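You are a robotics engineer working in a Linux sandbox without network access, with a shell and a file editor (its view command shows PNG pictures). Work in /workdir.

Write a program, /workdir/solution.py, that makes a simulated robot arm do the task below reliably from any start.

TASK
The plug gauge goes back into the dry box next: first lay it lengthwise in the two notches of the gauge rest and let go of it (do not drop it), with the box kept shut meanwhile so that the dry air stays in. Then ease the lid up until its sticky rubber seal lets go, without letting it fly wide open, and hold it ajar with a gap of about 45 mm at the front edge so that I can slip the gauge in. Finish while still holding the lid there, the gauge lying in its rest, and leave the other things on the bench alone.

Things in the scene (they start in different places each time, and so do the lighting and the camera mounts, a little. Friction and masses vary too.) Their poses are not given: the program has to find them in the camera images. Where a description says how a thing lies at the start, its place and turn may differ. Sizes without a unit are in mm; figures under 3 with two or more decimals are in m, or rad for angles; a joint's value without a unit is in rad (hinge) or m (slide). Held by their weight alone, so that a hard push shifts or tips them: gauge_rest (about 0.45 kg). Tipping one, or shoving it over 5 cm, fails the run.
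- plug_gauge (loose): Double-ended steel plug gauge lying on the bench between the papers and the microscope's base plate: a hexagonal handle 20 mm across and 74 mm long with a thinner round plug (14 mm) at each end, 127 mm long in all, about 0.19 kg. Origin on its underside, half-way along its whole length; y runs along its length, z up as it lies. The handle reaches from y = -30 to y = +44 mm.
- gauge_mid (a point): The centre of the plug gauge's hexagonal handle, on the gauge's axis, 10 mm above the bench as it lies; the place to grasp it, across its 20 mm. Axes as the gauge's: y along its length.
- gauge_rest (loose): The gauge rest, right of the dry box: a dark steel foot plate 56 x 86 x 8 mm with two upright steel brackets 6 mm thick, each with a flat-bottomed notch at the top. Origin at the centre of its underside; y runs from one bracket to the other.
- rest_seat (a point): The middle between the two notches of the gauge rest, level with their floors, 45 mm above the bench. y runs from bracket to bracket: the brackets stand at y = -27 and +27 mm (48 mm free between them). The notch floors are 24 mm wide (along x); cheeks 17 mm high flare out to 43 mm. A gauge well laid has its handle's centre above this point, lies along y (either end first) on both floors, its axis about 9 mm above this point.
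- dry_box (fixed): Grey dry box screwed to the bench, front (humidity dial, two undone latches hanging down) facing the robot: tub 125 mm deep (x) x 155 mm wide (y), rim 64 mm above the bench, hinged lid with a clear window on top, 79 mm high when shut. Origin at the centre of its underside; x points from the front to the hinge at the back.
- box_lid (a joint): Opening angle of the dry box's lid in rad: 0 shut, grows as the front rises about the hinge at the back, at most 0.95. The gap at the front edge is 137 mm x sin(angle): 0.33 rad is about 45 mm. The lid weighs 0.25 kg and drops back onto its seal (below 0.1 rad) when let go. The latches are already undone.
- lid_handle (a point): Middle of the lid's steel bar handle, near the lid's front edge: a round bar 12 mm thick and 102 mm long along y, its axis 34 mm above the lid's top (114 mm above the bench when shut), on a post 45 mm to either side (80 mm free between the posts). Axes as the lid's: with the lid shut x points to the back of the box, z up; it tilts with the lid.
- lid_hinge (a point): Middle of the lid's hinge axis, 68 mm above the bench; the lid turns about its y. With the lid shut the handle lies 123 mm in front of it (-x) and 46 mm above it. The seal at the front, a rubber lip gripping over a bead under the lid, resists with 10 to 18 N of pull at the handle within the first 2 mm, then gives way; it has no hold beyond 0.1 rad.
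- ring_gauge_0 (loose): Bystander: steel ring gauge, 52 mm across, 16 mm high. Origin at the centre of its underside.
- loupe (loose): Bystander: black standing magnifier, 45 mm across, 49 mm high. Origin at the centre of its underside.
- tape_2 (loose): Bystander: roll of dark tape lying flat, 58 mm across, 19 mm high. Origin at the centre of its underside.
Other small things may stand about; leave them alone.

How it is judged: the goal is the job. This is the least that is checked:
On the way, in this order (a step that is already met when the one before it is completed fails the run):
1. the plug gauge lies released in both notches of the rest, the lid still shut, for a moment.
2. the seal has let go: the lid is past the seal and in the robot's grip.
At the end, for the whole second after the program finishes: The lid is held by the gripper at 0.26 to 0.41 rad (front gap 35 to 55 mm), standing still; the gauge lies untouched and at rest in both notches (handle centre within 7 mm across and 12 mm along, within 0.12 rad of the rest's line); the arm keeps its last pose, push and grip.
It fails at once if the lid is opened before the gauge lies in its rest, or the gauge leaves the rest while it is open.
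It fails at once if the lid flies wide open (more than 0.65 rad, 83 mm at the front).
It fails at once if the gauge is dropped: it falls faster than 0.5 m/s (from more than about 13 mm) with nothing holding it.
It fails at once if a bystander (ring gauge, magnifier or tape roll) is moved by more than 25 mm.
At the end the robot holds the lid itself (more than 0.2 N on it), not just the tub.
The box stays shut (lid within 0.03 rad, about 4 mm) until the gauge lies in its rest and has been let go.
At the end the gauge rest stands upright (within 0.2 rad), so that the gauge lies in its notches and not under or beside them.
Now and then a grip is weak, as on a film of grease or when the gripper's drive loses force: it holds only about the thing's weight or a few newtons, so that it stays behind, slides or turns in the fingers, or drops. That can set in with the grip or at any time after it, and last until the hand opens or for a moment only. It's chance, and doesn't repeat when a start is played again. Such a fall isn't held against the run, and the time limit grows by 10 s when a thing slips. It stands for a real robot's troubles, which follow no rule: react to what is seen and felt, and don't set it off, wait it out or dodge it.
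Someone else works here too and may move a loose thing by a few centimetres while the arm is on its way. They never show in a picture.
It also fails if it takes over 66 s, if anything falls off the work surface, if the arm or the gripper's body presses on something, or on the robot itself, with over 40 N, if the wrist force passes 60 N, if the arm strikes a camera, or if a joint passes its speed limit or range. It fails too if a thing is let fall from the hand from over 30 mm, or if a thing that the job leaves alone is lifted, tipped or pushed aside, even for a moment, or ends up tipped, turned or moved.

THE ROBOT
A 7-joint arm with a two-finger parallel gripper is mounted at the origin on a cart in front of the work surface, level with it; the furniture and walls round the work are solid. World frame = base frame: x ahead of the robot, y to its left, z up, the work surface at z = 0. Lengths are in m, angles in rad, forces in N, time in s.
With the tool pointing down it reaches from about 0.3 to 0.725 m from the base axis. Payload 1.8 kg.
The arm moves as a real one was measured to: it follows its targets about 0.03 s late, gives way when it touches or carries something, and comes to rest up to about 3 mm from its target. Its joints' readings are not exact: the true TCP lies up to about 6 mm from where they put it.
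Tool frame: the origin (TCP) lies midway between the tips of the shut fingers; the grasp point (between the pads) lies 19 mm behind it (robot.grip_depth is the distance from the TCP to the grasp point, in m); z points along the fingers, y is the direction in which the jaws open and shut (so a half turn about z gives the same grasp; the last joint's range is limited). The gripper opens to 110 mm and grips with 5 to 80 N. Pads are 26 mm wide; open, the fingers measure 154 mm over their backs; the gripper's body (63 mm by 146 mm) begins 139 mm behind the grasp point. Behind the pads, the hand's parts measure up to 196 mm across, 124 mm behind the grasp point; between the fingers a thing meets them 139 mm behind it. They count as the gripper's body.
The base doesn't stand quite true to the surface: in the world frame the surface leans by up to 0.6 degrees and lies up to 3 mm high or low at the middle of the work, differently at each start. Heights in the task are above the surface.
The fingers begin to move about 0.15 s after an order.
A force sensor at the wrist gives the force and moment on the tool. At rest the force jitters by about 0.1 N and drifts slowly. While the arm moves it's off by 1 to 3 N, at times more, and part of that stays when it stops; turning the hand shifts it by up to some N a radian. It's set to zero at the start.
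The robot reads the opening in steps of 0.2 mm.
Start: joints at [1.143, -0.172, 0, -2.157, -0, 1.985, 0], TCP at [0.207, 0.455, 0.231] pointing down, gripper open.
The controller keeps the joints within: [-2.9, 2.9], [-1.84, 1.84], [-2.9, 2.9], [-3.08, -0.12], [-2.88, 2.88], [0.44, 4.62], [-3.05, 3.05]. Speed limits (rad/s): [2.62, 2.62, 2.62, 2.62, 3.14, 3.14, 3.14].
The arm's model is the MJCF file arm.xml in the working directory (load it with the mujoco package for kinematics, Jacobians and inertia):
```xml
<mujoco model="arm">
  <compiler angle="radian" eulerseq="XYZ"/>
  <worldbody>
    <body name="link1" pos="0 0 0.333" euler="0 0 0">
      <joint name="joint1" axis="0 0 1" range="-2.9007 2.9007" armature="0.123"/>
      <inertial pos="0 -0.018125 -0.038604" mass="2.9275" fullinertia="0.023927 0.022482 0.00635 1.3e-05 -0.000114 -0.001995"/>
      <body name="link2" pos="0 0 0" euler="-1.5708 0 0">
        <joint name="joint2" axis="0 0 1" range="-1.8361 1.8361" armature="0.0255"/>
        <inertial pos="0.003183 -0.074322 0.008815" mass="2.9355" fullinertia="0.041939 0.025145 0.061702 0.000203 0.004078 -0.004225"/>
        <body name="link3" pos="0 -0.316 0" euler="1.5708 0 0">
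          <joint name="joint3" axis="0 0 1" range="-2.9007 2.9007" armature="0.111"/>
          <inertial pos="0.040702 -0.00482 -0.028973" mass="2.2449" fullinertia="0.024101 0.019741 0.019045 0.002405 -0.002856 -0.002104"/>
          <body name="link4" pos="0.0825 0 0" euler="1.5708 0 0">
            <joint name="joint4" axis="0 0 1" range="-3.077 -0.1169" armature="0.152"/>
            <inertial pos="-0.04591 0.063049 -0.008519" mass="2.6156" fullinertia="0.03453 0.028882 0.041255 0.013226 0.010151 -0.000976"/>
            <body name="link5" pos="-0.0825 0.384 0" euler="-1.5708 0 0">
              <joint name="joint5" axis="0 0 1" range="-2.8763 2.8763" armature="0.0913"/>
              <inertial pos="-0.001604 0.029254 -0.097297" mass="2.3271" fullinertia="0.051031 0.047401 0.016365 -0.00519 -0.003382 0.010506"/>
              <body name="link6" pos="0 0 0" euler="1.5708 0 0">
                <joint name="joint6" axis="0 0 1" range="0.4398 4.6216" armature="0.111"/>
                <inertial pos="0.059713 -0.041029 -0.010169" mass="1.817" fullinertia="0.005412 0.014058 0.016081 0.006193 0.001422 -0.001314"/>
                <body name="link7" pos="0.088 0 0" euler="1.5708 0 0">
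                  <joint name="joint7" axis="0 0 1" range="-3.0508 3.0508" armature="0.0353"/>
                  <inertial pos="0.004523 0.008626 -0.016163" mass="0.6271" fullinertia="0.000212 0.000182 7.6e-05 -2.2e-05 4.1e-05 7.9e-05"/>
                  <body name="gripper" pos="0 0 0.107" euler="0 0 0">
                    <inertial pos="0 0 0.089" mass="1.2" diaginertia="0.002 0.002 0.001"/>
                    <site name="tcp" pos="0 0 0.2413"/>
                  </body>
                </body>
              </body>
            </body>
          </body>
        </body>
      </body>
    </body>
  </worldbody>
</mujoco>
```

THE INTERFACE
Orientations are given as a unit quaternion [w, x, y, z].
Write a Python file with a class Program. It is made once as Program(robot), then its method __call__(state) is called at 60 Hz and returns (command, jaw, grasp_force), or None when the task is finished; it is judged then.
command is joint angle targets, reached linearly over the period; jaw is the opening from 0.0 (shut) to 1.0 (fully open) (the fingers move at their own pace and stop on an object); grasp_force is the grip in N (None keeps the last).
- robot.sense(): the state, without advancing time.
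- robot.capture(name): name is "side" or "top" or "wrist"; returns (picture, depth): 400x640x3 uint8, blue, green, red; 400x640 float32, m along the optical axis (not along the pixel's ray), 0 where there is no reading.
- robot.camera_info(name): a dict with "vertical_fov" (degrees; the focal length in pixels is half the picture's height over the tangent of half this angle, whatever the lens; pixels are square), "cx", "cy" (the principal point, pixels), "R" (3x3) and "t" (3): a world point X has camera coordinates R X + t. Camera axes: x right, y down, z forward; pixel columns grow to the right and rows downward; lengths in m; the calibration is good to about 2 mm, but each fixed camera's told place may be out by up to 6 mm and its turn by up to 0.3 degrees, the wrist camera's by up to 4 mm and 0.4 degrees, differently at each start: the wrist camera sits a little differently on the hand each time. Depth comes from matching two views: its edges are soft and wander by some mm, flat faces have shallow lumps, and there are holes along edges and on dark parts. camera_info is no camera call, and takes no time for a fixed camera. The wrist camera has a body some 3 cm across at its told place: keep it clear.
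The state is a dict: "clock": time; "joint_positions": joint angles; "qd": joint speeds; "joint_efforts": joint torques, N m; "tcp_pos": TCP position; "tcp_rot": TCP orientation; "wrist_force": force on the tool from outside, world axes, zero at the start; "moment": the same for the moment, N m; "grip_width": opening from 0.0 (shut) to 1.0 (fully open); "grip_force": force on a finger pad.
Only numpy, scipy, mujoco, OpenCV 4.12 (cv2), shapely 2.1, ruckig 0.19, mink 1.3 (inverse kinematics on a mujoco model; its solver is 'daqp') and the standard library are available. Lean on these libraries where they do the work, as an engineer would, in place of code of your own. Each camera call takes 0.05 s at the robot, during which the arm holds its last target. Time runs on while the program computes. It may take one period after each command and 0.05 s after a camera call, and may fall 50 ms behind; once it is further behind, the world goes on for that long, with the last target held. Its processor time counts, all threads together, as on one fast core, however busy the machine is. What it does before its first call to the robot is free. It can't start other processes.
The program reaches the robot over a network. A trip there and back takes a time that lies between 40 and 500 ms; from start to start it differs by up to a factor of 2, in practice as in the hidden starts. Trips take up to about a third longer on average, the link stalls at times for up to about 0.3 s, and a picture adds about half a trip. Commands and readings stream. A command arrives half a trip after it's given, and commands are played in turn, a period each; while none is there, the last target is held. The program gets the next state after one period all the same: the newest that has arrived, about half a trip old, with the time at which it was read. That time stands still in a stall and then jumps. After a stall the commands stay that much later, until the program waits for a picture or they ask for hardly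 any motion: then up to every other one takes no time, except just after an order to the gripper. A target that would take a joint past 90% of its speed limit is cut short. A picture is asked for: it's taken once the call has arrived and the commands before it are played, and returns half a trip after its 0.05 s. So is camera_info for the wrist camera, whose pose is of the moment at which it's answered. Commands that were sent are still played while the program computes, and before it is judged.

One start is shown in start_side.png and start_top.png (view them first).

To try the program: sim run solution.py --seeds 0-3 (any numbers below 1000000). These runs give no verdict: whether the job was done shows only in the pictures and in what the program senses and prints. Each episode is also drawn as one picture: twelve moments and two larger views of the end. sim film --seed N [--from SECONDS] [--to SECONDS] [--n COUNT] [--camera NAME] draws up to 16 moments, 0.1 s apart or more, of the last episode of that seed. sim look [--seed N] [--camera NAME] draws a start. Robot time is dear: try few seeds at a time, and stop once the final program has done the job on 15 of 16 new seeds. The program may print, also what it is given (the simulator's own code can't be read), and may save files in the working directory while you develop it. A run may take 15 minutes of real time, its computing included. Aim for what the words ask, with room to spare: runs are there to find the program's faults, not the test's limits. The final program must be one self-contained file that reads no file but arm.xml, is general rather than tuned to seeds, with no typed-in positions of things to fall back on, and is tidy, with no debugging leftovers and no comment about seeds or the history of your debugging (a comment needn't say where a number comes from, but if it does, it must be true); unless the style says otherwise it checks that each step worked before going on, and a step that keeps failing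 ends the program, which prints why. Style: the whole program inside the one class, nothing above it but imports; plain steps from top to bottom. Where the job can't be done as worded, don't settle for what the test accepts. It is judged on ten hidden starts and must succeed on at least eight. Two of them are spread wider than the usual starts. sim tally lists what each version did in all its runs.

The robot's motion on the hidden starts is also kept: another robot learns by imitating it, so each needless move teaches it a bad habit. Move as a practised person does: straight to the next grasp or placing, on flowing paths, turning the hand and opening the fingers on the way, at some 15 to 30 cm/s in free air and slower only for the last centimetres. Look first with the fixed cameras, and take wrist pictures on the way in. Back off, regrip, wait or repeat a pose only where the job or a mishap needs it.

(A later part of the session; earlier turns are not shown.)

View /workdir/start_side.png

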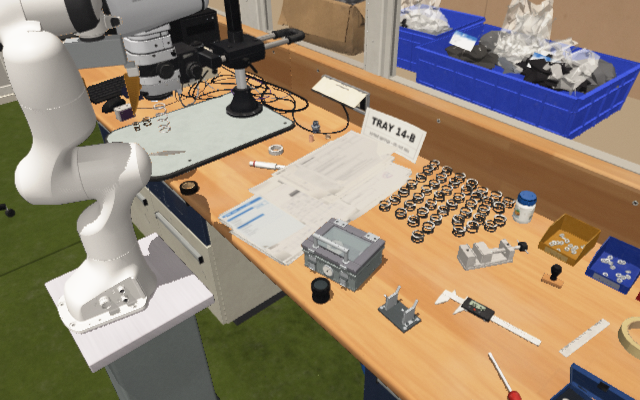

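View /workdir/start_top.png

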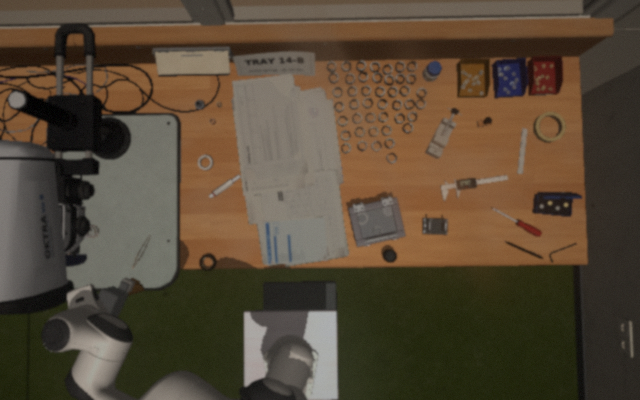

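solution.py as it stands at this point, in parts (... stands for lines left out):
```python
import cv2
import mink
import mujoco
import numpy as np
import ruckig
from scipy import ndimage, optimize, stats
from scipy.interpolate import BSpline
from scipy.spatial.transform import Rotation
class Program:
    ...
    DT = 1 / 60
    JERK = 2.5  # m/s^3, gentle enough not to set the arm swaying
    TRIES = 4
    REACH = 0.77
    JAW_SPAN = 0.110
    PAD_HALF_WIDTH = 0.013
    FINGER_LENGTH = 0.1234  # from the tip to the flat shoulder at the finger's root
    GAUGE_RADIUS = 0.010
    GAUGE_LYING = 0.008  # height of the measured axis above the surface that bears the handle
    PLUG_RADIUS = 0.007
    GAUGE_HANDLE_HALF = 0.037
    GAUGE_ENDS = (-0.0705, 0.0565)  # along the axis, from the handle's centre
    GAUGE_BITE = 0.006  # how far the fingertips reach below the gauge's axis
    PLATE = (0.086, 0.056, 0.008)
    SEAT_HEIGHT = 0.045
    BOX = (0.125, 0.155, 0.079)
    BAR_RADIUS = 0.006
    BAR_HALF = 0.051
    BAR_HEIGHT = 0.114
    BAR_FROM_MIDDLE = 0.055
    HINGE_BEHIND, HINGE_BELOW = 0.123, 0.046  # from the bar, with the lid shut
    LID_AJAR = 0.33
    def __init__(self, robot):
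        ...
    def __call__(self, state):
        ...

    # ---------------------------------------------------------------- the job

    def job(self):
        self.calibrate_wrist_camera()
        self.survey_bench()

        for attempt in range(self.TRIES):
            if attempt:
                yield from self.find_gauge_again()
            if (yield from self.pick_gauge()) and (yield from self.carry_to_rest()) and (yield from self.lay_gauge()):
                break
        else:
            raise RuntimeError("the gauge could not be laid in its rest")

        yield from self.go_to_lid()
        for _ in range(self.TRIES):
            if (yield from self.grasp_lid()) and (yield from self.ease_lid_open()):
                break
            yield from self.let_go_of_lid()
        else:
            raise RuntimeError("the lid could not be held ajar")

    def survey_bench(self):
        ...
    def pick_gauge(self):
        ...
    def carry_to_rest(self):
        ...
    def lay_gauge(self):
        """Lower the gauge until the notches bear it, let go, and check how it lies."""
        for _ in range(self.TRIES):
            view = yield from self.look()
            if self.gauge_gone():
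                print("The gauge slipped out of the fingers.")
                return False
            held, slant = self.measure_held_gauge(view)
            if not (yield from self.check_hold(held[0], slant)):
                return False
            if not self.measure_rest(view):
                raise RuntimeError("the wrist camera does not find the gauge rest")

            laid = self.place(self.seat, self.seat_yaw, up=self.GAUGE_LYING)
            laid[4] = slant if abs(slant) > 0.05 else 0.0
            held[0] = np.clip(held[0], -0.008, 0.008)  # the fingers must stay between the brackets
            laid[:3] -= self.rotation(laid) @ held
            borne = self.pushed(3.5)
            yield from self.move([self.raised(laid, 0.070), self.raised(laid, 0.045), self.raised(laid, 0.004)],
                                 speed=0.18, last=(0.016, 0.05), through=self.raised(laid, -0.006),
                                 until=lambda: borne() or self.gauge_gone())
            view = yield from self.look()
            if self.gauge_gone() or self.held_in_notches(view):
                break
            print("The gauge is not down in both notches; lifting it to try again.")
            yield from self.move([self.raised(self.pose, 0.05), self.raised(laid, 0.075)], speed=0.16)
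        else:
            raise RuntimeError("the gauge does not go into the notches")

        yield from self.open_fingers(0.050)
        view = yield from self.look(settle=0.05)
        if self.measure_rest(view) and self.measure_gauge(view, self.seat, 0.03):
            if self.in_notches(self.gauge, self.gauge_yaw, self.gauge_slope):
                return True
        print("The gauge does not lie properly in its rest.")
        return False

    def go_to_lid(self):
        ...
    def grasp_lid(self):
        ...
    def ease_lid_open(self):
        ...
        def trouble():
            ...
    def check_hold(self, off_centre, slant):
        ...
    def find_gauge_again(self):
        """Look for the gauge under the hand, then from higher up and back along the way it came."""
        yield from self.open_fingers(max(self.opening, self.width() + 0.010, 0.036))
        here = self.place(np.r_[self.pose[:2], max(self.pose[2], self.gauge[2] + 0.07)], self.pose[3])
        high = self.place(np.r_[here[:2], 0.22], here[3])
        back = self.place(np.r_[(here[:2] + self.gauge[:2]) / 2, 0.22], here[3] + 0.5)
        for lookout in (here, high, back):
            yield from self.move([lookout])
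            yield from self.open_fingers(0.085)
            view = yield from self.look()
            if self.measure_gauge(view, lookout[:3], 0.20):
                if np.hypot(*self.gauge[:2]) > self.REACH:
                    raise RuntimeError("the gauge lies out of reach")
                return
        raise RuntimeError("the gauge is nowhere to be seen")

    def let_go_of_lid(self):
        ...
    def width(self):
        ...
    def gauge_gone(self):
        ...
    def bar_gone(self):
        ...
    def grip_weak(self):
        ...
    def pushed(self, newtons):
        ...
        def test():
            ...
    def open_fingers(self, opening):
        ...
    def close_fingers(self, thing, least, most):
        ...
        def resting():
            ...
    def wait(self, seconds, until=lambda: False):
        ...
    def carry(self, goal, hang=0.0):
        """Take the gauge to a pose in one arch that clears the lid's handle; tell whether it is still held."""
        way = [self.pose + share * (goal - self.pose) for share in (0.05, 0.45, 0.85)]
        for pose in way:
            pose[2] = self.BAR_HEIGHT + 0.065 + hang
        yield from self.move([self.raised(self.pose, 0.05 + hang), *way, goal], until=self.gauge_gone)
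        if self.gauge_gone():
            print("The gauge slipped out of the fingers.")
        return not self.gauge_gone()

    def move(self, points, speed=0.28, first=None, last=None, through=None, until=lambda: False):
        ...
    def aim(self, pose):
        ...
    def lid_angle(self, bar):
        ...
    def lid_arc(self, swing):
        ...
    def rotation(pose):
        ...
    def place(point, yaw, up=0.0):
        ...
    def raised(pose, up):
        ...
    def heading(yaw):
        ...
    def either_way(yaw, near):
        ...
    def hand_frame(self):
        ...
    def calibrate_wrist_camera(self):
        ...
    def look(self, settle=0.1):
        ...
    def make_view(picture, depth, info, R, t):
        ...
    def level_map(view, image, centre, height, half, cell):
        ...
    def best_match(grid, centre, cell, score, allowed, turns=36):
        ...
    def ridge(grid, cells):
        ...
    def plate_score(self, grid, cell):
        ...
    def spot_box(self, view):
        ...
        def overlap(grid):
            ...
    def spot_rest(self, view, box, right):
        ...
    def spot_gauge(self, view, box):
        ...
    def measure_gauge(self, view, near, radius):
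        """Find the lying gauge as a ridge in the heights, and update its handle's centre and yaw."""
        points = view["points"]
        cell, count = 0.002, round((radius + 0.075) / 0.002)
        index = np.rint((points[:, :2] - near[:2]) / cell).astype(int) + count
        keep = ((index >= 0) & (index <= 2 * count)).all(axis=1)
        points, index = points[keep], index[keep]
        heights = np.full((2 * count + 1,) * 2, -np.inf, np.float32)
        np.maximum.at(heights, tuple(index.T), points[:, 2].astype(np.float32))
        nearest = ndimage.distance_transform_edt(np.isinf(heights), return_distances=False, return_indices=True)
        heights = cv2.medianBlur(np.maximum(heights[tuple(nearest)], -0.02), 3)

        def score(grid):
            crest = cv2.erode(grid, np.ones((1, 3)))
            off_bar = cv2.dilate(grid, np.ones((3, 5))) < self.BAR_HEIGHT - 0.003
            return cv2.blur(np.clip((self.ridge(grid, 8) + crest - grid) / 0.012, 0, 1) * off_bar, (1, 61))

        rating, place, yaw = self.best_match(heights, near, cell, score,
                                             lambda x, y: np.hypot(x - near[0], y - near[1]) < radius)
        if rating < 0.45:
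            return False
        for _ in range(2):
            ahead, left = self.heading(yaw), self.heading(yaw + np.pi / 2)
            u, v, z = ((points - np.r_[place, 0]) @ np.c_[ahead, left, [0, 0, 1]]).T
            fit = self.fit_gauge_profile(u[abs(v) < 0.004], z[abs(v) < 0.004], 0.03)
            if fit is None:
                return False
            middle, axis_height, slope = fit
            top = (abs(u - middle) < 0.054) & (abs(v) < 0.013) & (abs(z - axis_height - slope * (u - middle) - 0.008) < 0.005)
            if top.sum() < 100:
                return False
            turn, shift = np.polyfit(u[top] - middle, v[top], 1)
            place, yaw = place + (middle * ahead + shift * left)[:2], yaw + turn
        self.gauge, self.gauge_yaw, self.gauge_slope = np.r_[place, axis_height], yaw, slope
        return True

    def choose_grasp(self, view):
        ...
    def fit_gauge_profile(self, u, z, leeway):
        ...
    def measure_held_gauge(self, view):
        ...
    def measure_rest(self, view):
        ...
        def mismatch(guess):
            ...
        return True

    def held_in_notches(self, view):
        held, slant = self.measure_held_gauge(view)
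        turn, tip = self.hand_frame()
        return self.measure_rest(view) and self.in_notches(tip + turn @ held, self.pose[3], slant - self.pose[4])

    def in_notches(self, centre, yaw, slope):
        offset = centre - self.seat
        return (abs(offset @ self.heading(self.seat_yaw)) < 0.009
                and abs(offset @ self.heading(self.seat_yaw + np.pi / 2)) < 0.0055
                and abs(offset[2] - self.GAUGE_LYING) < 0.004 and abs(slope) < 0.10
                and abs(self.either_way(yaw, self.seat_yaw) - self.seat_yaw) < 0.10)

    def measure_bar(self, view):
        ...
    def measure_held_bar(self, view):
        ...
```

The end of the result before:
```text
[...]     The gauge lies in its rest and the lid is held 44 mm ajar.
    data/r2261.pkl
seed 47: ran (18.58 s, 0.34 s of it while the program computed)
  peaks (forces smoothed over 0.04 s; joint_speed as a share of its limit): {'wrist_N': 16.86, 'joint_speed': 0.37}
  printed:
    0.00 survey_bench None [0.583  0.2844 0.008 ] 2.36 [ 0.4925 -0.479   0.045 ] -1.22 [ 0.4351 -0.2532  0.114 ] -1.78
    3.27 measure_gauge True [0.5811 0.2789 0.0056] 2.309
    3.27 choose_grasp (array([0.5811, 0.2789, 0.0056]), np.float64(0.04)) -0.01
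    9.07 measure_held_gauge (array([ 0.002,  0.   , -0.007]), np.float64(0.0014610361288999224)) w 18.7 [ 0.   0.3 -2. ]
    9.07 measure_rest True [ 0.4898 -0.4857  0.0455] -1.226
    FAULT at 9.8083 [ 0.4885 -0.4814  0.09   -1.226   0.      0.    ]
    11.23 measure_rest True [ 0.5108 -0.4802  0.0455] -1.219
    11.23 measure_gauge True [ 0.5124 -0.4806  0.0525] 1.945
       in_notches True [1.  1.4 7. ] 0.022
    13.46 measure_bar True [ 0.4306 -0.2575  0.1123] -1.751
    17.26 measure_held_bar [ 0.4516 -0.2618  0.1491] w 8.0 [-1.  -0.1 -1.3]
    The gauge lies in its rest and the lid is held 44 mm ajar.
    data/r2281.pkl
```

```bash
cd /workdir; python - <<'E'
s=open('solution.py').read()
def rep(a,b):
    global s
    assert s.count(a)==1,(a,s.count(a)); s=s.replace(a,b)
rep('''        for attempt in range(self.TRIES):
            if attempt:
                yield from self.find_gauge_again()
            if (yield from self.pick_gauge()) and (yield from self.carry_to_rest()) and (yield from self.lay_gauge()):
                break
''','''        for _ in range(self.TRIES):
            if (yield from self.pick_gauge()) and (yield from self.carry_to_rest()) and (yield from self.lay_gauge()):
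                break
            view = yield from self.find_gauge_again()
            if self.lies_in_notches(view):
                break
''')
rep('''            if self.gauge_gone() or self.held_in_notches(view):
                break
''','''            if self.gauge_gone():
                print("The gauge slipped out of the fingers.")
                return False
            if self.held_in_notches(view):
                break
''')
rep('''        if self.measure_rest(view) and self.measure_gauge(view, self.seat, 0.03):
            if self.in_notches(self.gauge, self.gauge_yaw, self.gauge_slope):
                return True
''','''        if self.measure_gauge(view, self.seat, 0.03) and self.lies_in_notches(view):
            return True
''')
rep('''        yield from self.open_fingers(max(self.opening, self.width() + 0.010, 0.036))
        here = self.place(np.r_[self.pose[:2], max(self.pose[2], self.gauge[2] + 0.07)], self.pose[3])
''','''        if self.opening == 0.0 and not self.gauge_gone():
            yield from self.open_fingers(self.width() + 0.015)
        here = self.place(np.r_[self.pose[:2], max(self.pose[2], self.gauge[2] + 0.07)], self.pose[3])
        if np.linalg.norm(here[:2] - self.seat[:2]) < 0.1:
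            here[2] = max(here[2], self.BAR_HEIGHT + 0.02)
''')
rep('''lies out of reach")
                return
''','''lies out of reach")
                return view
''')
rep('''    def in_notches(self''','''    def lies_in_notches(self, view):
        return (np.linalg.norm(self.gauge - self.seat) < 0.05 and self.measure_rest(view)
                and self.in_notches(self.gauge, self.gauge_yaw, self.gauge_slope))

    def in_notches(self''')
rep('''        points, index = points[keep], index[keep]
''','''        if keep.sum() < 1000:
            return False
        points, index = points[keep], index[keep]
''')
open('solution.py','w').write(s)
E
mk(){ (cat solution.py wrap.py; echo "KIND='$2'; WHEN='$3'"; cat fault.py) > $1; }
mk f7.py drop 's.pose[1]<-.4 and s.pose[2]<.09';  sim run f7.py --seeds 47; cat solution.py
```

```text
seed 47: ran (19.72 s, 0.52 s of it while the program computed)
  peaks (forces smoothed over 0.04 s; joint_speed as a share of its limit): {'wrist_N': 16.32, 'joint_speed': 0.5}
  printed:
    0.00 survey_bench None [0.583  0.2844 0.008 ] 2.36 [ 0.4925 -0.479   0.045 ] -1.22 [ 0.4351 -0.2532  0.114 ] -1.78
    3.27 measure_gauge True [0.5811 0.2789 0.0057] 2.314
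    3.27 choose_grasp (array([0.5811, 0.2789, 0.0057]), np.float64(0.04)) -0.01
    9.07 measure_held_gauge (array([ 0.001 ,  0.    , -0.0069]), np.float64(0.0034170783663226246)) w 18.7 [-0.   0.3 -2. ]
    9.07 measure_rest True [ 0.4898 -0.4857  0.0455] -1.226
    FAULT at 9.8417 [ 0.489  -0.4827  0.0881 -1.226   0.      0.    ]
    The gauge slipped out of the fingers.
    12.43 measure_gauge True [ 0.4944 -0.4883  0.0533] 1.918
    12.43 measure_rest True [ 0.4908 -0.486   0.0455] -1.219
       in_notches True [3.4 2.6 7.8] -0.005
    14.70 measure_bar True [ 0.4304 -0.2579  0.1123] -1.752
    18.39 measure_held_bar [ 0.4517 -0.2621  0.1493] w 8.0 [-0.8  0.2 -1. ]
    The gauge lies in its rest and the lid is held 44 mm ajar.
    data/r2317.pkl
seed 47 drawn, picture: /workdir/pics/film_36_47.png
1 run
import cv2
import mink
import mujoco
import numpy as np
import ruckig
from scipy import ndimage, optimize, stats
from scipy.interpolate import BSpline
from scipy.spatial.transform import Rotation


class Program:
    """Lay the plug gauge in its rest, then ease the dry box's lid up and hold it ajar.

    The steps are generators that yield once per control period. A hand pose is
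    (x, y, z, yaw, pitch, roll) of the fingertips, pointing straight down when pitch and roll
    are zero. The yaw is the heading of tool x, which runs along whatever the fingers hold.
    """

    DT = 1 / 60
    JERK = 2.5  # m/s^3, gentle enough not to set the arm swaying
    TRIES = 4
    REACH = 0.77
    JAW_SPAN = 0.110
    PAD_HALF_WIDTH = 0.013
    FINGER_LENGTH = 0.1234  # from the tip to the flat shoulder at the finger's root

    GAUGE_RADIUS = 0.010
    GAUGE_LYING = 0.008  # height of the measured axis above the surface that bears the handle
    PLUG_RADIUS = 0.007
    GAUGE_HANDLE_HALF = 0.037
    GAUGE_ENDS = (-0.0705, 0.0565)  # along the axis, from the handle's centre
    GAUGE_BITE = 0.006  # how far the fingertips reach below the gauge's axis

    PLATE = (0.086, 0.056, 0.008)
    SEAT_HEIGHT = 0.045

    BOX = (0.125, 0.155, 0.079)
    BAR_RADIUS = 0.006
    BAR_HALF = 0.051
    BAR_HEIGHT = 0.114
    BAR_FROM_MIDDLE = 0.055
    HINGE_BEHIND, HINGE_BELOW = 0.123, 0.046  # from the bar, with the lid shut
    LID_AJAR = 0.33

    def __init__(self, robot):
        cv2.setNumThreads(1)
        model = mujoco.MjModel.from_xml_path("arm.xml")
        self.arm = mink.Configuration(model)
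        self.joint_limits = [mink.ConfigurationLimit(model)]
        self.hand_task = mink.FrameTask("tcp", "site", position_cost=1.0, orientation_cost=0.5)
        self.elbow_task = mink.PostureTask(model, cost=[0, 0, 0.003, 0, 0, 0, 0])
        self.elbow_task.set_target(np.zeros(7))

        self.robot = robot
        self.state = robot.sense()
        self.arm.update(np.array(self.state["joint_positions"]))
        hand = self.arm.get_transform_frame_to_world("tcp", "site").as_matrix()
        self.pose = np.r_[hand[:3, 3], np.arctan2(hand[1, 0], hand[0, 0]), 0.0, 0.0]
        self.opening, self.grip = self.JAW_SPAN, 30.0
        self.clear_spot = self.hinge = None
        self.steps = self.job()

    def __call__(self, state):
        self.state = state
        try:
            next(self.steps)
        except StopIteration:
            return None
        except RuntimeError as reason:
            print(f"Stopped: {reason}.")
            return None
        return self.arm.q, self.opening / self.JAW_SPAN, self.grip

    # ---------------------------------------------------------------- the job

    def job(self):
        self.calibrate_wrist_camera()
        self.survey_bench()

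        for _ in range(self.TRIES):
            if (yield from self.pick_gauge()) and (yield from self.carry_to_rest()) and (yield from self.lay_gauge()):
                break
            view = yield from self.find_gauge_again()
            if self.lies_in_notches(view):
                break
        else:
            raise RuntimeError("the gauge could not be laid in its rest")

        yield from self.go_to_lid()
        for _ in range(self.TRIES):
            if (yield from self.grasp_lid()) and (yield from self.ease_lid_open()):
                break
            yield from self.let_go_of_lid()
        else:
            raise RuntimeError("the lid could not be held ajar")

    def survey_bench(self):
        """Rough places of the box, the rest and the gauge, from the top camera."""
        info = self.robot.camera_info("top")
        view = self.make_view(*self.robot.capture("top"), info, info["R"], info["t"])
        box, box_yaw = self.spot_box(view)
        self.bar = np.r_[box, self.BAR_HEIGHT] - self.BAR_FROM_MIDDLE * self.heading(box_yaw)
        self.bar_yaw = box_yaw - np.pi / 2
        rest, rest_yaw = self.spot_rest(view, box, self.heading(self.bar_yaw)[:2])
        self.seat = np.r_[rest, self.SEAT_HEIGHT]
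        self.seat_yaw = self.either_way(rest_yaw, self.bar_yaw)
        gauge, self.gauge_yaw = self.spot_gauge(view, box)
        self.gauge = np.r_[gauge, self.GAUGE_LYING]

    def pick_gauge(self):
        """Come in over the gauge, measure it from close by and grasp its handle."""
        self.opening, self.grip = 0.085, 30.0
        yaw = self.either_way(self.gauge_yaw, (self.pose[3] + self.seat_yaw) / 2)
        over = self.place(self.gauge, yaw, up=0.060)
        above = self.raised(over, np.clip(self.pose[2] - over[2], 0.0, 0.06))
        # Most of the sideways part comes first, because the hand starts close beside the microscope.
        yield from self.move([self.pose + (above - self.pose) * [0.3, 0.6, 0.0, 0.3, 0.3, 0.3], above, over])
        view = yield from self.look()
        if not self.measure_gauge(view, self.gauge, 0.07):
            print("The gauge is not where it was last seen.")
            return False
        yaw = self.either_way(self.gauge_yaw, yaw)
        if self.clear_spot is None:
            self.clear_spot = self.place(self.gauge, yaw)

        point, self.opening = self.choose_grasp(view)
        grasp = self.place(point, yaw, up=-self.GAUGE_BITE)
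        yield from self.move([self.raised(grasp, 0.055), self.raised(grasp, 0.035), grasp],
                             speed=0.16, last=(0.014, 0.04), until=self.pushed(7.0))
        if not (yield from self.close_fingers("the gauge", 0.013, 0.026)):
            return False
        slant = np.arctan(self.gauge_slope) * np.cos(yaw - self.gauge_yaw)
        return (yield from self.check_hold((self.gauge - point) @ self.heading(yaw), slant))

    def carry_to_rest(self):
        """Carry the gauge over the box, to just short of the rest, where the camera sees past it."""
        short = self.seat - 0.045 * self.heading(self.seat_yaw)
        return (yield from self.carry(self.place(short, self.seat_yaw, up=0.095)))

    def lay_gauge(self):
        """Lower the gauge until the notches bear it, let go, and check how it lies."""
        for _ in range(self.TRIES):
            view = yield from self.look()
            if self.gauge_gone():
                print("The gauge slipped out of the fingers.")
                return False
            held, slant = self.measure_held_gauge(view)
            if not (yield from self.check_hold(held[0], slant)):
                return False
            if not self.measure_rest(view):
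                raise RuntimeError("the wrist camera does not find the gauge rest")

            laid = self.place(self.seat, self.seat_yaw, up=self.GAUGE_LYING)
            laid[4] = slant if abs(slant) > 0.05 else 0.0
            held[0] = np.clip(held[0], -0.008, 0.008)  # the fingers must stay between the brackets
            laid[:3] -= self.rotation(laid) @ held
            borne = self.pushed(3.5)
            yield from self.move([self.raised(laid, 0.070), self.raised(laid, 0.045), self.raised(laid, 0.004)],
                                 speed=0.18, last=(0.016, 0.05), through=self.raised(laid, -0.006),
                                 until=lambda: borne() or self.gauge_gone())
            view = yield from self.look()
            if self.gauge_gone():
                print("The gauge slipped out of the fingers.")
                return False
            if self.held_in_notches(view):
                break
            print("The gauge is not down in both notches; lifting it to try again.")
            yield from self.move([self.raised(self.pose, 0.05), self.raised(laid, 0.075)], speed=0.16)
        else:
            raise RuntimeError("the gauge does not go into the notches")

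        yield from self.open_fingers(0.050)
        view = yield from self.look(settle=0.05)
        if self.measure_gauge(view, self.seat, 0.03) and self.lies_in_notches(view):
            return True
        print("The gauge does not lie properly in its rest.")
        return False

    def go_to_lid(self):
        """Rise out of the rest and come in over the lid's handle."""
        over = self.place(self.bar, self.bar_yaw, up=0.040)
        clear = self.place(np.r_[self.pose[:2], over[2]], self.pose[3])
        halfway = self.raised((clear + over) / 2, 0.025)
        yield from self.move([self.raised(self.pose, 0.05), clear, halfway, self.raised(over, 0.015), over])

    def grasp_lid(self):
        """Measure the lid's bar and take it between the pads."""
        view = yield from self.look()
        if not self.measure_bar(view):
            raise RuntimeError("the wrist camera does not find the lid's handle")
        if self.hinge is None:
            self.hinge = self.bar + self.HINGE_BEHIND * self.heading(self.bar_yaw + np.pi / 2) - [0, 0, self.HINGE_BELOW]

        self.opening, self.grip = 0.034, 60.0
        grasp = self.place(self.bar, self.bar_yaw, up=-self.robot.grip_depth)
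        above = self.raised(grasp, min(0.045, self.pose[2] - grasp[2]))
        yield from self.move([above, self.raised(grasp, 0.025), grasp], speed=0.12, until=self.pushed(8.0))
        return (yield from self.close_fingers("the lid's handle", 0.005, 0.016))

    def ease_lid_open(self):
        """Swing the hand about the hinge, slowly until past the seal, and check the lid's angle."""
        slack = self.state["wrist_force"]

        def trouble():
            return self.bar_gone() or np.linalg.norm(self.state["wrist_force"] - slack) > 35.0

        angle = self.lid_angle(self.bar)
        for _ in range(self.TRIES):
            yield from self.move(self.lid_arc(self.LID_AJAR - angle), speed=0.08,
                                 first=(0.020, 0.025) if angle < 0.1 else None, until=trouble)
            view = yield from self.look(settle=0.25)
            bar = self.measure_held_bar(view)
            if bar is None or trouble() or self.grip_weak():
                print("The lid's handle slipped in the fingers or would not come.")
                return False
            angle = self.lid_angle(bar)
            if abs(angle - self.LID_AJAR) < 0.025:
                print(f"The gauge lies in its rest and the lid is held {137 * np.sin(angle):.0f} mm ajar.")
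                return True
        return False

    # ---------------------------------------------------------------- after a mishap

    def check_hold(self, off_centre, slant):
        """Tell whether the gauge can be laid as it is held; if not, set it down where it first lay."""
        if abs(off_centre) < 0.012 and abs(slant) < 0.3:
            return True
        print("The gauge sits badly in the fingers; setting it down to take it anew.")
        ahead, yaw = self.heading(self.clear_spot[3]), self.clear_spot[3]
        down = self.place(self.clear_spot[:3] - off_centre * ahead, yaw, up=-self.GAUGE_BITE)
        # A slanting gauge touches down on its lower end and pivots flat about it.
        hang = 0.09 * abs(np.sin(slant))
        touch = self.place(down[:3] - 0.06 * np.sign(slant) * (1 - np.cos(slant)) * ahead, yaw, up=hang)
        if (yield from self.carry(self.raised(touch, 0.04), hang)):
            yield from self.move([touch, down], speed=0.06, until=self.pushed(18.0))
            self.gauge = self.clear_spot[:3]
        return False

    def find_gauge_again(self):
        """Look for the gauge under the hand, then from higher up and back along the way it came."""
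        if self.opening == 0.0 and not self.gauge_gone():
            yield from self.open_fingers(self.width() + 0.015)
        here = self.place(np.r_[self.pose[:2], max(self.pose[2], self.gauge[2] + 0.07)], self.pose[3])
        if np.linalg.norm(here[:2] - self.seat[:2]) < 0.1:
            here[2] = max(here[2], self.BAR_HEIGHT + 0.02)
        high = self.place(np.r_[here[:2], 0.22], here[3])
        back = self.place(np.r_[(here[:2] + self.gauge[:2]) / 2, 0.22], here[3] + 0.5)
        for lookout in (here, high, back):
            yield from self.move([lookout])
            yield from self.open_fingers(0.085)
            view = yield from self.look()
            if self.measure_gauge(view, lookout[:3], 0.20):
                if np.hypot(*self.gauge[:2]) > self.REACH:
                    raise RuntimeError("the gauge lies out of reach")
                return view
        raise RuntimeError("the gauge is nowhere to be seen")

    def let_go_of_lid(self):
        """Lower the lid if it is still held, and open the hand over the bar."""
        if not self.bar_gone():
            yield from self.move(self.lid_arc(self.pose[5]), speed=0.06, until=self.pushed(8.0))
        yield from self.open_fingers(0.050)
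        if self.pose[2] < self.bar[2] + 0.015:
            yield from self.move([self.place(self.bar, self.bar_yaw, up=0.020)], speed=0.14)

    # ---------------------------------------------------------------- feeling

    def width(self):
        return self.state["grip_width"] * self.JAW_SPAN

    def gauge_gone(self):
        return self.width() < 0.009

    def bar_gone(self):
        return self.width() < 0.004

    def grip_weak(self):
        return self.state["grip_force"] < 0.4 * self.grip

    def pushed(self, newtons):
        """A test for the hand being pushed up, or hard aside, by more than it is now."""
        free = self.state["wrist_force"]

        def test():
            x, y, z = self.state["wrist_force"] - free
            return z > newtons or np.hypot(x, y) > 18.0

        return test

    def open_fingers(self, opening):
        self.opening = opening
        yield from self.wait(1.5, until=lambda: self.width() > opening - 0.006)

    def close_fingers(self, thing, least, most):
        """Shut the fingers, and tell whether they firmly hold something of the expected width."""
        start, widths = self.width(), {}
        self.opening = 0.0

        def resting():
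< truncated lines 319-491 >
... 1,) * 2,
                                   flags=cv2.INTER_LINEAR | cv2.WARP_INVERSE_MAP)

    @staticmethod
    def best_match(grid, centre, cell, score, allowed, turns=36):
        """Turn a level map through half a circle; return (score, place, yaw) of the best match.

        score() rates each cell of a map for a thing lying along its first axis.
        """
        mid = len(grid) // 2
        u, v = np.mgrid[-mid:mid + 1, -mid:mid + 1].astype(np.float32)
        best = (-np.inf, None, None)
        for yaw in np.arange(turns) * np.pi / turns:
            cos, sin = np.float32(np.cos(yaw)), np.float32(np.sin(yaw))
            dx, dy = cos * u - sin * v, sin * u + cos * v
            x, y = centre[0] + dx * cell, centre[1] + dy * cell
            turned = cv2.remap(grid, dy + mid, dx + mid, cv2.INTER_LINEAR, borderMode=cv2.BORDER_REPLICATE)
            rating = np.where(allowed(x, y), score(turned), -np.inf)
            at = np.unravel_index(rating.argmax(), rating.shape)
            if rating[at] > best[0]:
                best = (rating[at], np.array([x[at], y[at]], float), yaw)
        return best

    @staticmethod
    def ridge(grid, cells):
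        """How far each cell stands out from both of its neighbours so many cells to the sides."""
        return grid - np.maximum(np.roll(grid, cells, axis=1), np.roll(grid, -cells, axis=1))

    def plate_score(self, grid, cell):
        """How far a patch of the size of the rest's foot plate stands out from a border round it."""
        inner = [2 * int(side / cell / 2) + 1 for side in self.PLATE[1::-1]]
        outer = [side + 2 * round(0.012 / cell) for side in inner]
        spill = np.maximum(grid, 0)
        border = cv2.boxFilter(spill, -1, outer, normalize=False) - cv2.boxFilter(spill, -1, inner, normalize=False)
        return cv2.blur(grid, inner) - border / (np.prod(outer) - np.prod(inner))

    # ---------------------------------------------------------------- rough places, from above

    def spot_box(self, view):
        """The box is a raised patch of its size within reach; its front faces the robot."""
        points = view["points"]
        near = np.hypot(points[:, 0], points[:, 1]) < self.REACH + 0.08
        height = points[:, 2] - np.median(points[near & (abs(points[:, 2]) < 0.04), 2])
        raised = np.full(view["grey"].shape, 0.5, np.float32)
        raised[view["pixels"]] = near & (height > 0.055) & (height < 0.14)
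        grid = self.level_map(view, raised, (0, 0), self.BOX[2], self.REACH + 0.08, 0.006)
        centre = 0.006 * (np.unravel_index(cv2.blur(grid, (25, 25)).argmax(), grid.shape) - np.array(len(grid) // 2))

        def overlap(grid):
            return cv2.blur(grid, [2 * round(side / 0.006) + 3 for side in self.BOX[1::-1]])

        score, place, yaw = self.best_match(self.level_map(view, raised, centre, self.BOX[2], 0.16, 0.003), centre, 0.003,
                                            overlap, lambda x, y: np.hypot(x - centre[0], y - centre[1]) < 0.04, turns=60)
        if score < 0.6:
            raise RuntimeError("the top camera does not find the dry box")
        return place, (yaw + np.pi / 4) % (np.pi / 2) - np.pi / 4

    def spot_rest(self, view, box, right):
        """The rest is a grey plate with wood round it, to the right of the box."""
        centre, cell = box + 0.2 * right, 0.003
        grey = self.level_map(view, np.minimum(view["grey"], 0.85), centre, 0.015, 0.22, cell)
        score, place, yaw = self.best_match(
            grey, centre, cell, lambda grid: self.plate_score(grid, cell),
            lambda x, y: ((x - box[0]) * right[0] + (y - box[1]) * right[1] > 0.10)
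            & (np.hypot(x - centre[0], y - centre[1]) < 0.17) & (np.hypot(x, y) < self.REACH))
        if score < 0.12:
            raise RuntimeError("the top camera does not find the gauge rest")
        return place, yaw

    def spot_gauge(self, view, box):
        """The gauge is a grey stripe with wood on both sides, somewhere in reach to the left of the box."""
        centre, cell = np.array([self.REACH / 2, box[1] + self.REACH / 2]), 0.004
        bench = np.zeros(view["grey"].shape, np.uint8)
        bench[view["pixels"]] = abs(view["points"][:, 2]) < 0.06
        bench = cv2.morphologyEx(cv2.morphologyEx(bench, cv2.MORPH_CLOSE, np.ones((5, 5))), cv2.MORPH_OPEN, np.ones((21, 21)))
        grey = self.level_map(view, np.where(bench, np.minimum(view["grey"], 0.95), 0.95), centre, 0.012, 0.48, cell)
        score, place, yaw = self.best_match(
            grey, centre, cell, lambda grid: cv2.blur(np.maximum(self.ridge(cv2.blur(grid, (3, 1)), 5), 0), (1, 29)),
            lambda x, y: (y > box[1] + 0.1) & (np.hypot(x, y) < self.REACH), turns=24)
        if score < 0.10:
            raise RuntimeError("the top camera does not find the gauge")
        return place, yaw

    # ---------------------------------------------------------------- exact places, from the wrist

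    def measure_gauge(self, view, near, radius):
        """Find the lying gauge as a ridge in the heights, and update its handle's centre and yaw."""
        points = view["points"]
        cell, count = 0.002, round((radius + 0.075) / 0.002)
        index = np.rint((points[:, :2] - near[:2]) / cell).astype(int) + count
        keep = ((index >= 0) & (index <= 2 * count)).all(axis=1)
        if keep.sum() < 1000:
            return False
        points, index = points[keep], index[keep]
        heights = np.full((2 * count + 1,) * 2, -np.inf, np.float32)
        np.maximum.at(heights, tuple(index.T), points[:, 2].astype(np.float32))
        nearest = ndimage.distance_transform_edt(np.isinf(heights), return_distances=False, return_indices=True)
        heights = cv2.medianBlur(np.maximum(heights[tuple(nearest)], -0.02), 3)

        def score(grid):
            crest = cv2.erode(grid, np.ones((1, 3)))
            off_bar = cv2.dilate(grid, np.ones((3, 5))) < self.BAR_HEIGHT - 0.003
            return cv2.blur(np.clip((self.ridge(grid, 8) + crest - grid) / 0.012, 0, 1) * off_bar, (1, 61))

        rating, place, yaw = self.best_match(heights, near, cell, score,
                                             lambda x, y: np.hypot(x - near[0], y - near[1]) < radius)
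        if rating < 0.45:
            return False
        for _ in range(2):
            ahead, left = self.heading(yaw), self.heading(yaw + np.pi / 2)
            u, v, z = ((points - np.r_[place, 0]) @ np.c_[ahead, left, [0, 0, 1]]).T
            fit = self.fit_gauge_profile(u[abs(v) < 0.004], z[abs(v) < 0.004], 0.03)
            if fit is None:
                return False
            middle, axis_height, slope = fit
            top = (abs(u - middle) < 0.054) & (abs(v) < 0.013) & (abs(z - axis_height - slope * (u - middle) - 0.008) < 0.005)
            if top.sum() < 100:
                return False
            turn, shift = np.polyfit(u[top] - middle, v[top], 1)
            place, yaw = place + (middle * ahead + shift * left)[:2], yaw + turn
        self.gauge, self.gauge_yaw, self.gauge_slope = np.r_[place, axis_height], yaw, slope
        return True

    def choose_grasp(self, view):
        """The point nearest the handle's middle with room for a finger on both sides, and an opening that fits."""
        ahead, left = self.heading(self.gauge_yaw), self.heading(self.gauge_yaw + np.pi / 2)
        uphill = np.sign(self.gauge_slope) * 0.022  # on a leaning gauge, above what it leans on
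        choices = []
        for shift in [uphill] if abs(self.gauge_slope) > 0.35 else [0.0, 0.007, -0.007, 0.022, -0.022]:
            point = self.gauge + shift * (ahead + [0, 0, self.gauge_slope]) / np.hypot(1, self.gauge_slope)
            u, v, z = ((view["points"] - point) @ np.c_[ahead, left, [0, 0, 1]]).T
            sides = np.sort(abs(v[(abs(u) < self.PAD_HALF_WIDTH + 0.003) & (abs(v) > 0.0145) & (z > -0.003)]))
            choices.append((point, sides[10] if len(sides) > 10 else np.inf))
        point, room = max(choices, key=lambda choice: min(choice[1], 0.021))
        return point, np.clip(2 * (room - 0.009), 0.027, 0.040)

    def fit_gauge_profile(self, u, z, leeway):
        """Fit the gauge's outline to heights z along its crest: (handle's centre, axis height there, slope)."""
        bins = np.rint(u / 0.001).astype(int)
        labels, counts = np.unique(bins[abs(u) < 0.08 + leeway], return_counts=True)
        if len(labels) < 40:
            return None
        u, z = labels * 0.001, np.array(ndimage.median(z, bins + 1000, labels + 1000))
        core = abs(u) < 0.05
        if core.sum() < 20:
            return None
        slope = stats.siegelslopes(z[core], u[core]).slope
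        stretch = np.hypot(1, slope)
        best = (np.inf, None)
        for way in (-1, 1):
            for middle in np.arange(-leeway, leeway, 0.001):
                s = way * (u - middle) * stretch
                on = (s > self.GAUGE_ENDS[0]) & (s < self.GAUGE_ENDS[1])
                if on.sum() < 35:
                    continue
                axis = z - stretch * np.where(abs(s) < self.GAUGE_HANDLE_HALF, self.GAUGE_RADIUS, self.PLUG_RADIUS)
                line = np.array([slope, np.median((axis - slope * (u - middle))[on])])
                good = on & (abs(axis - np.polyval(line, u - middle)) < 0.004)
                if good.sum() < 30:
                    continue
                line = np.polyfit(u[good] - middle, axis[good], 1)
                miss = np.minimum(abs(axis - np.polyval(line, u - middle)) / 0.004, 1)
                cost = (miss[on] - 0.7).sum()
                if cost < best[0]:
                    best = (cost, (middle, line[1], line[0]))
        return best[1]

    def measure_held_gauge(self, view):
        """The handle's centre in tool axes, and the pitch of the hand that would level the gauge."""
        near = (abs(view["in_hand"][:, 1]) < 0.004) & (np.linalg.norm(view["in_hand"], axis=1) < 0.11)
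        x, _, z = view["in_hand"][near].T
        fit = self.fit_gauge_profile(x, -z, 0.03)
        if fit is None or not -0.005 < fit[1] - fit[0] * fit[2] < 0.030:
            return np.array([0.0, 0.0, -self.GAUGE_BITE]), np.pi / 2  # no crest shows: it hangs end down
        return np.array([fit[0], 0.0, -fit[1]]), np.arctan(fit[2])

    def measure_rest(self, view):
        """Fit the outline of the rest's foot plate against the wood, and update its seat and yaw."""
        points, grey = view["points"], view["grey"][view["pixels"]]
        near = np.hypot(*(points[:, :2] - self.seat[:2]).T) < 0.11
        flat = near & (abs(points[:, 2]) < 0.02)
        if flat.sum() < 2000:
            return False
        bench = np.median(points[flat, 2])
        height = points[:, 2] - bench
        wood = np.median(grey[flat & (abs(height) < 0.003)])
        seen = (height > -0.01) & (height < 0.048)
        steel = np.zeros(view["grey"].shape, np.float32)
        steel[view["pixels"]] = seen * np.clip((grey - (wood + 0.92) / 2) / 0.12, -1, 1)

        centre, level = self.seat[:2], bench + 0.75 * self.PLATE[2]
        rating, place, yaw = self.best_match(
            self.level_map(view, steel, centre, level, 0.13, 0.002), centre, 0.002, lambda grid: self.plate_score(grid, 0.002),
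            lambda x, y: np.hypot(x - centre[0], y - centre[1]) < 0.07)
        if rating < 0.12:
            return False

        fine = cv2.GaussianBlur(self.level_map(view, steel, place, level, 0.07, 0.001), (0, 0), 1.0)
        length, width = 500 * self.PLATE[0], 500 * self.PLATE[1]
        edge = np.array([(side * length, v, side, 0) for side in (-1, 1) for v in np.arange(2 - width, width - 1)]
                        + [(u, side * width, 0, side) for side in (-1, 1) for u in np.arange(2 - length, length - 1)])
        probes = np.array([edge[:, :2] + gap * edge[:, 2:] for gap in (-1.5, 1.5)])

        def mismatch(guess):
            cos, sin = np.cos(yaw + guess[2] / length), np.sin(yaw + guess[2] / length)
            cells = probes @ [[cos, sin], [-sin, cos]] + guess[:2] + len(fine) // 2
            inside, outside = ndimage.map_coordinates(fine, cells.transpose(2, 0, 1), order=1)
            return np.mean(outside - inside)

        guess = optimize.minimize(mismatch, np.zeros(3), method="Nelder-Mead",
                                  options={"initial_simplex": 2 * np.eye(4, 3) - 0.5, "xatol": 0.05}).x
        self.seat = np.r_[place + guess[:2] / 1000, bench + self.SEAT_HEIGHT]
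        self.seat_yaw = self.either_way(yaw + guess[2] / length, self.seat_yaw)
        return True

    def held_in_notches(self, view):
        held, slant = self.measure_held_gauge(view)
        turn, tip = self.hand_frame()
        return self.measure_rest(view) and self.in_notches(tip + turn @ held, self.pose[3], slant - self.pose[4])

    def lies_in_notches(self, view):
        return (np.linalg.norm(self.gauge - self.seat) < 0.05 and self.measure_rest(view)
                and self.in_notches(self.gauge, self.gauge_yaw, self.gauge_slope))

    def in_notches(self, centre, yaw, slope):
        offset = centre - self.seat
        return (abs(offset @ self.heading(self.seat_yaw)) < 0.009
                and abs(offset @ self.heading(self.seat_yaw + np.pi / 2)) < 0.0055
                and abs(offset[2] - self.GAUGE_LYING) < 0.004 and abs(slope) < 0.10
                and abs(self.either_way(yaw, self.seat_yaw) - self.seat_yaw) < 0.10)

    def measure_bar(self, view):
        """Fit a line to the top of the lid's bar, and update the bar's middle and yaw."""
        points = view["points"]
        near = np.hypot(*(points[:, :2] - self.bar[:2]).T) < 0.085
        points = points[near & (abs(points[:, 2] - self.BAR_HEIGHT - 0.010) < 0.021)]
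        if len(points) < 300:
            return False
        crest = points[abs(points[:, 2] - np.percentile(points[:, 2], 70)) < 0.004]
        dx, dy, *through = cv2.fitLine(crest[:, :2].astype(np.float32) * 1000, cv2.DIST_HUBER, 0, 0.01, 0.001).ravel()
        yaw = self.either_way(np.arctan2(dy, dx), self.bar_yaw)
        ahead, through = self.heading(yaw), np.r_[through, 0] / 1000
        u, v = (crest - through) @ ahead, (crest - through) @ self.heading(yaw + np.pi / 2)
        on = abs(v) < 0.003
        if on.sum() < 100 or np.ptp(u[on]) < 0.05 or abs(yaw - self.bar_yaw) > 0.3:
            return False
        self.bar = through + (np.percentile(u[on], 99.5) - self.BAR_HALF) * ahead
        self.bar[2], self.bar_yaw = np.median(crest[on, 2]) - self.BAR_RADIUS, yaw
        return True

    def measure_held_bar(self, view):
        """Where the bar in the fingers is in the world; None if it has slid towards their tips."""
        x, y, z = view["in_hand"].T
        crest = (abs(x - 0.032) < 0.012) & (abs(y) < 0.003) & (abs(z + 0.020) < 0.025)
        if crest.sum() < 20:
            return None
        depth = -np.median(z[crest]) - self.BAR_RADIUS
        turn, tip = self.hand_frame()
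        return tip - depth * turn[:, 2] if depth > self.robot.grip_depth - 0.005 else None
```

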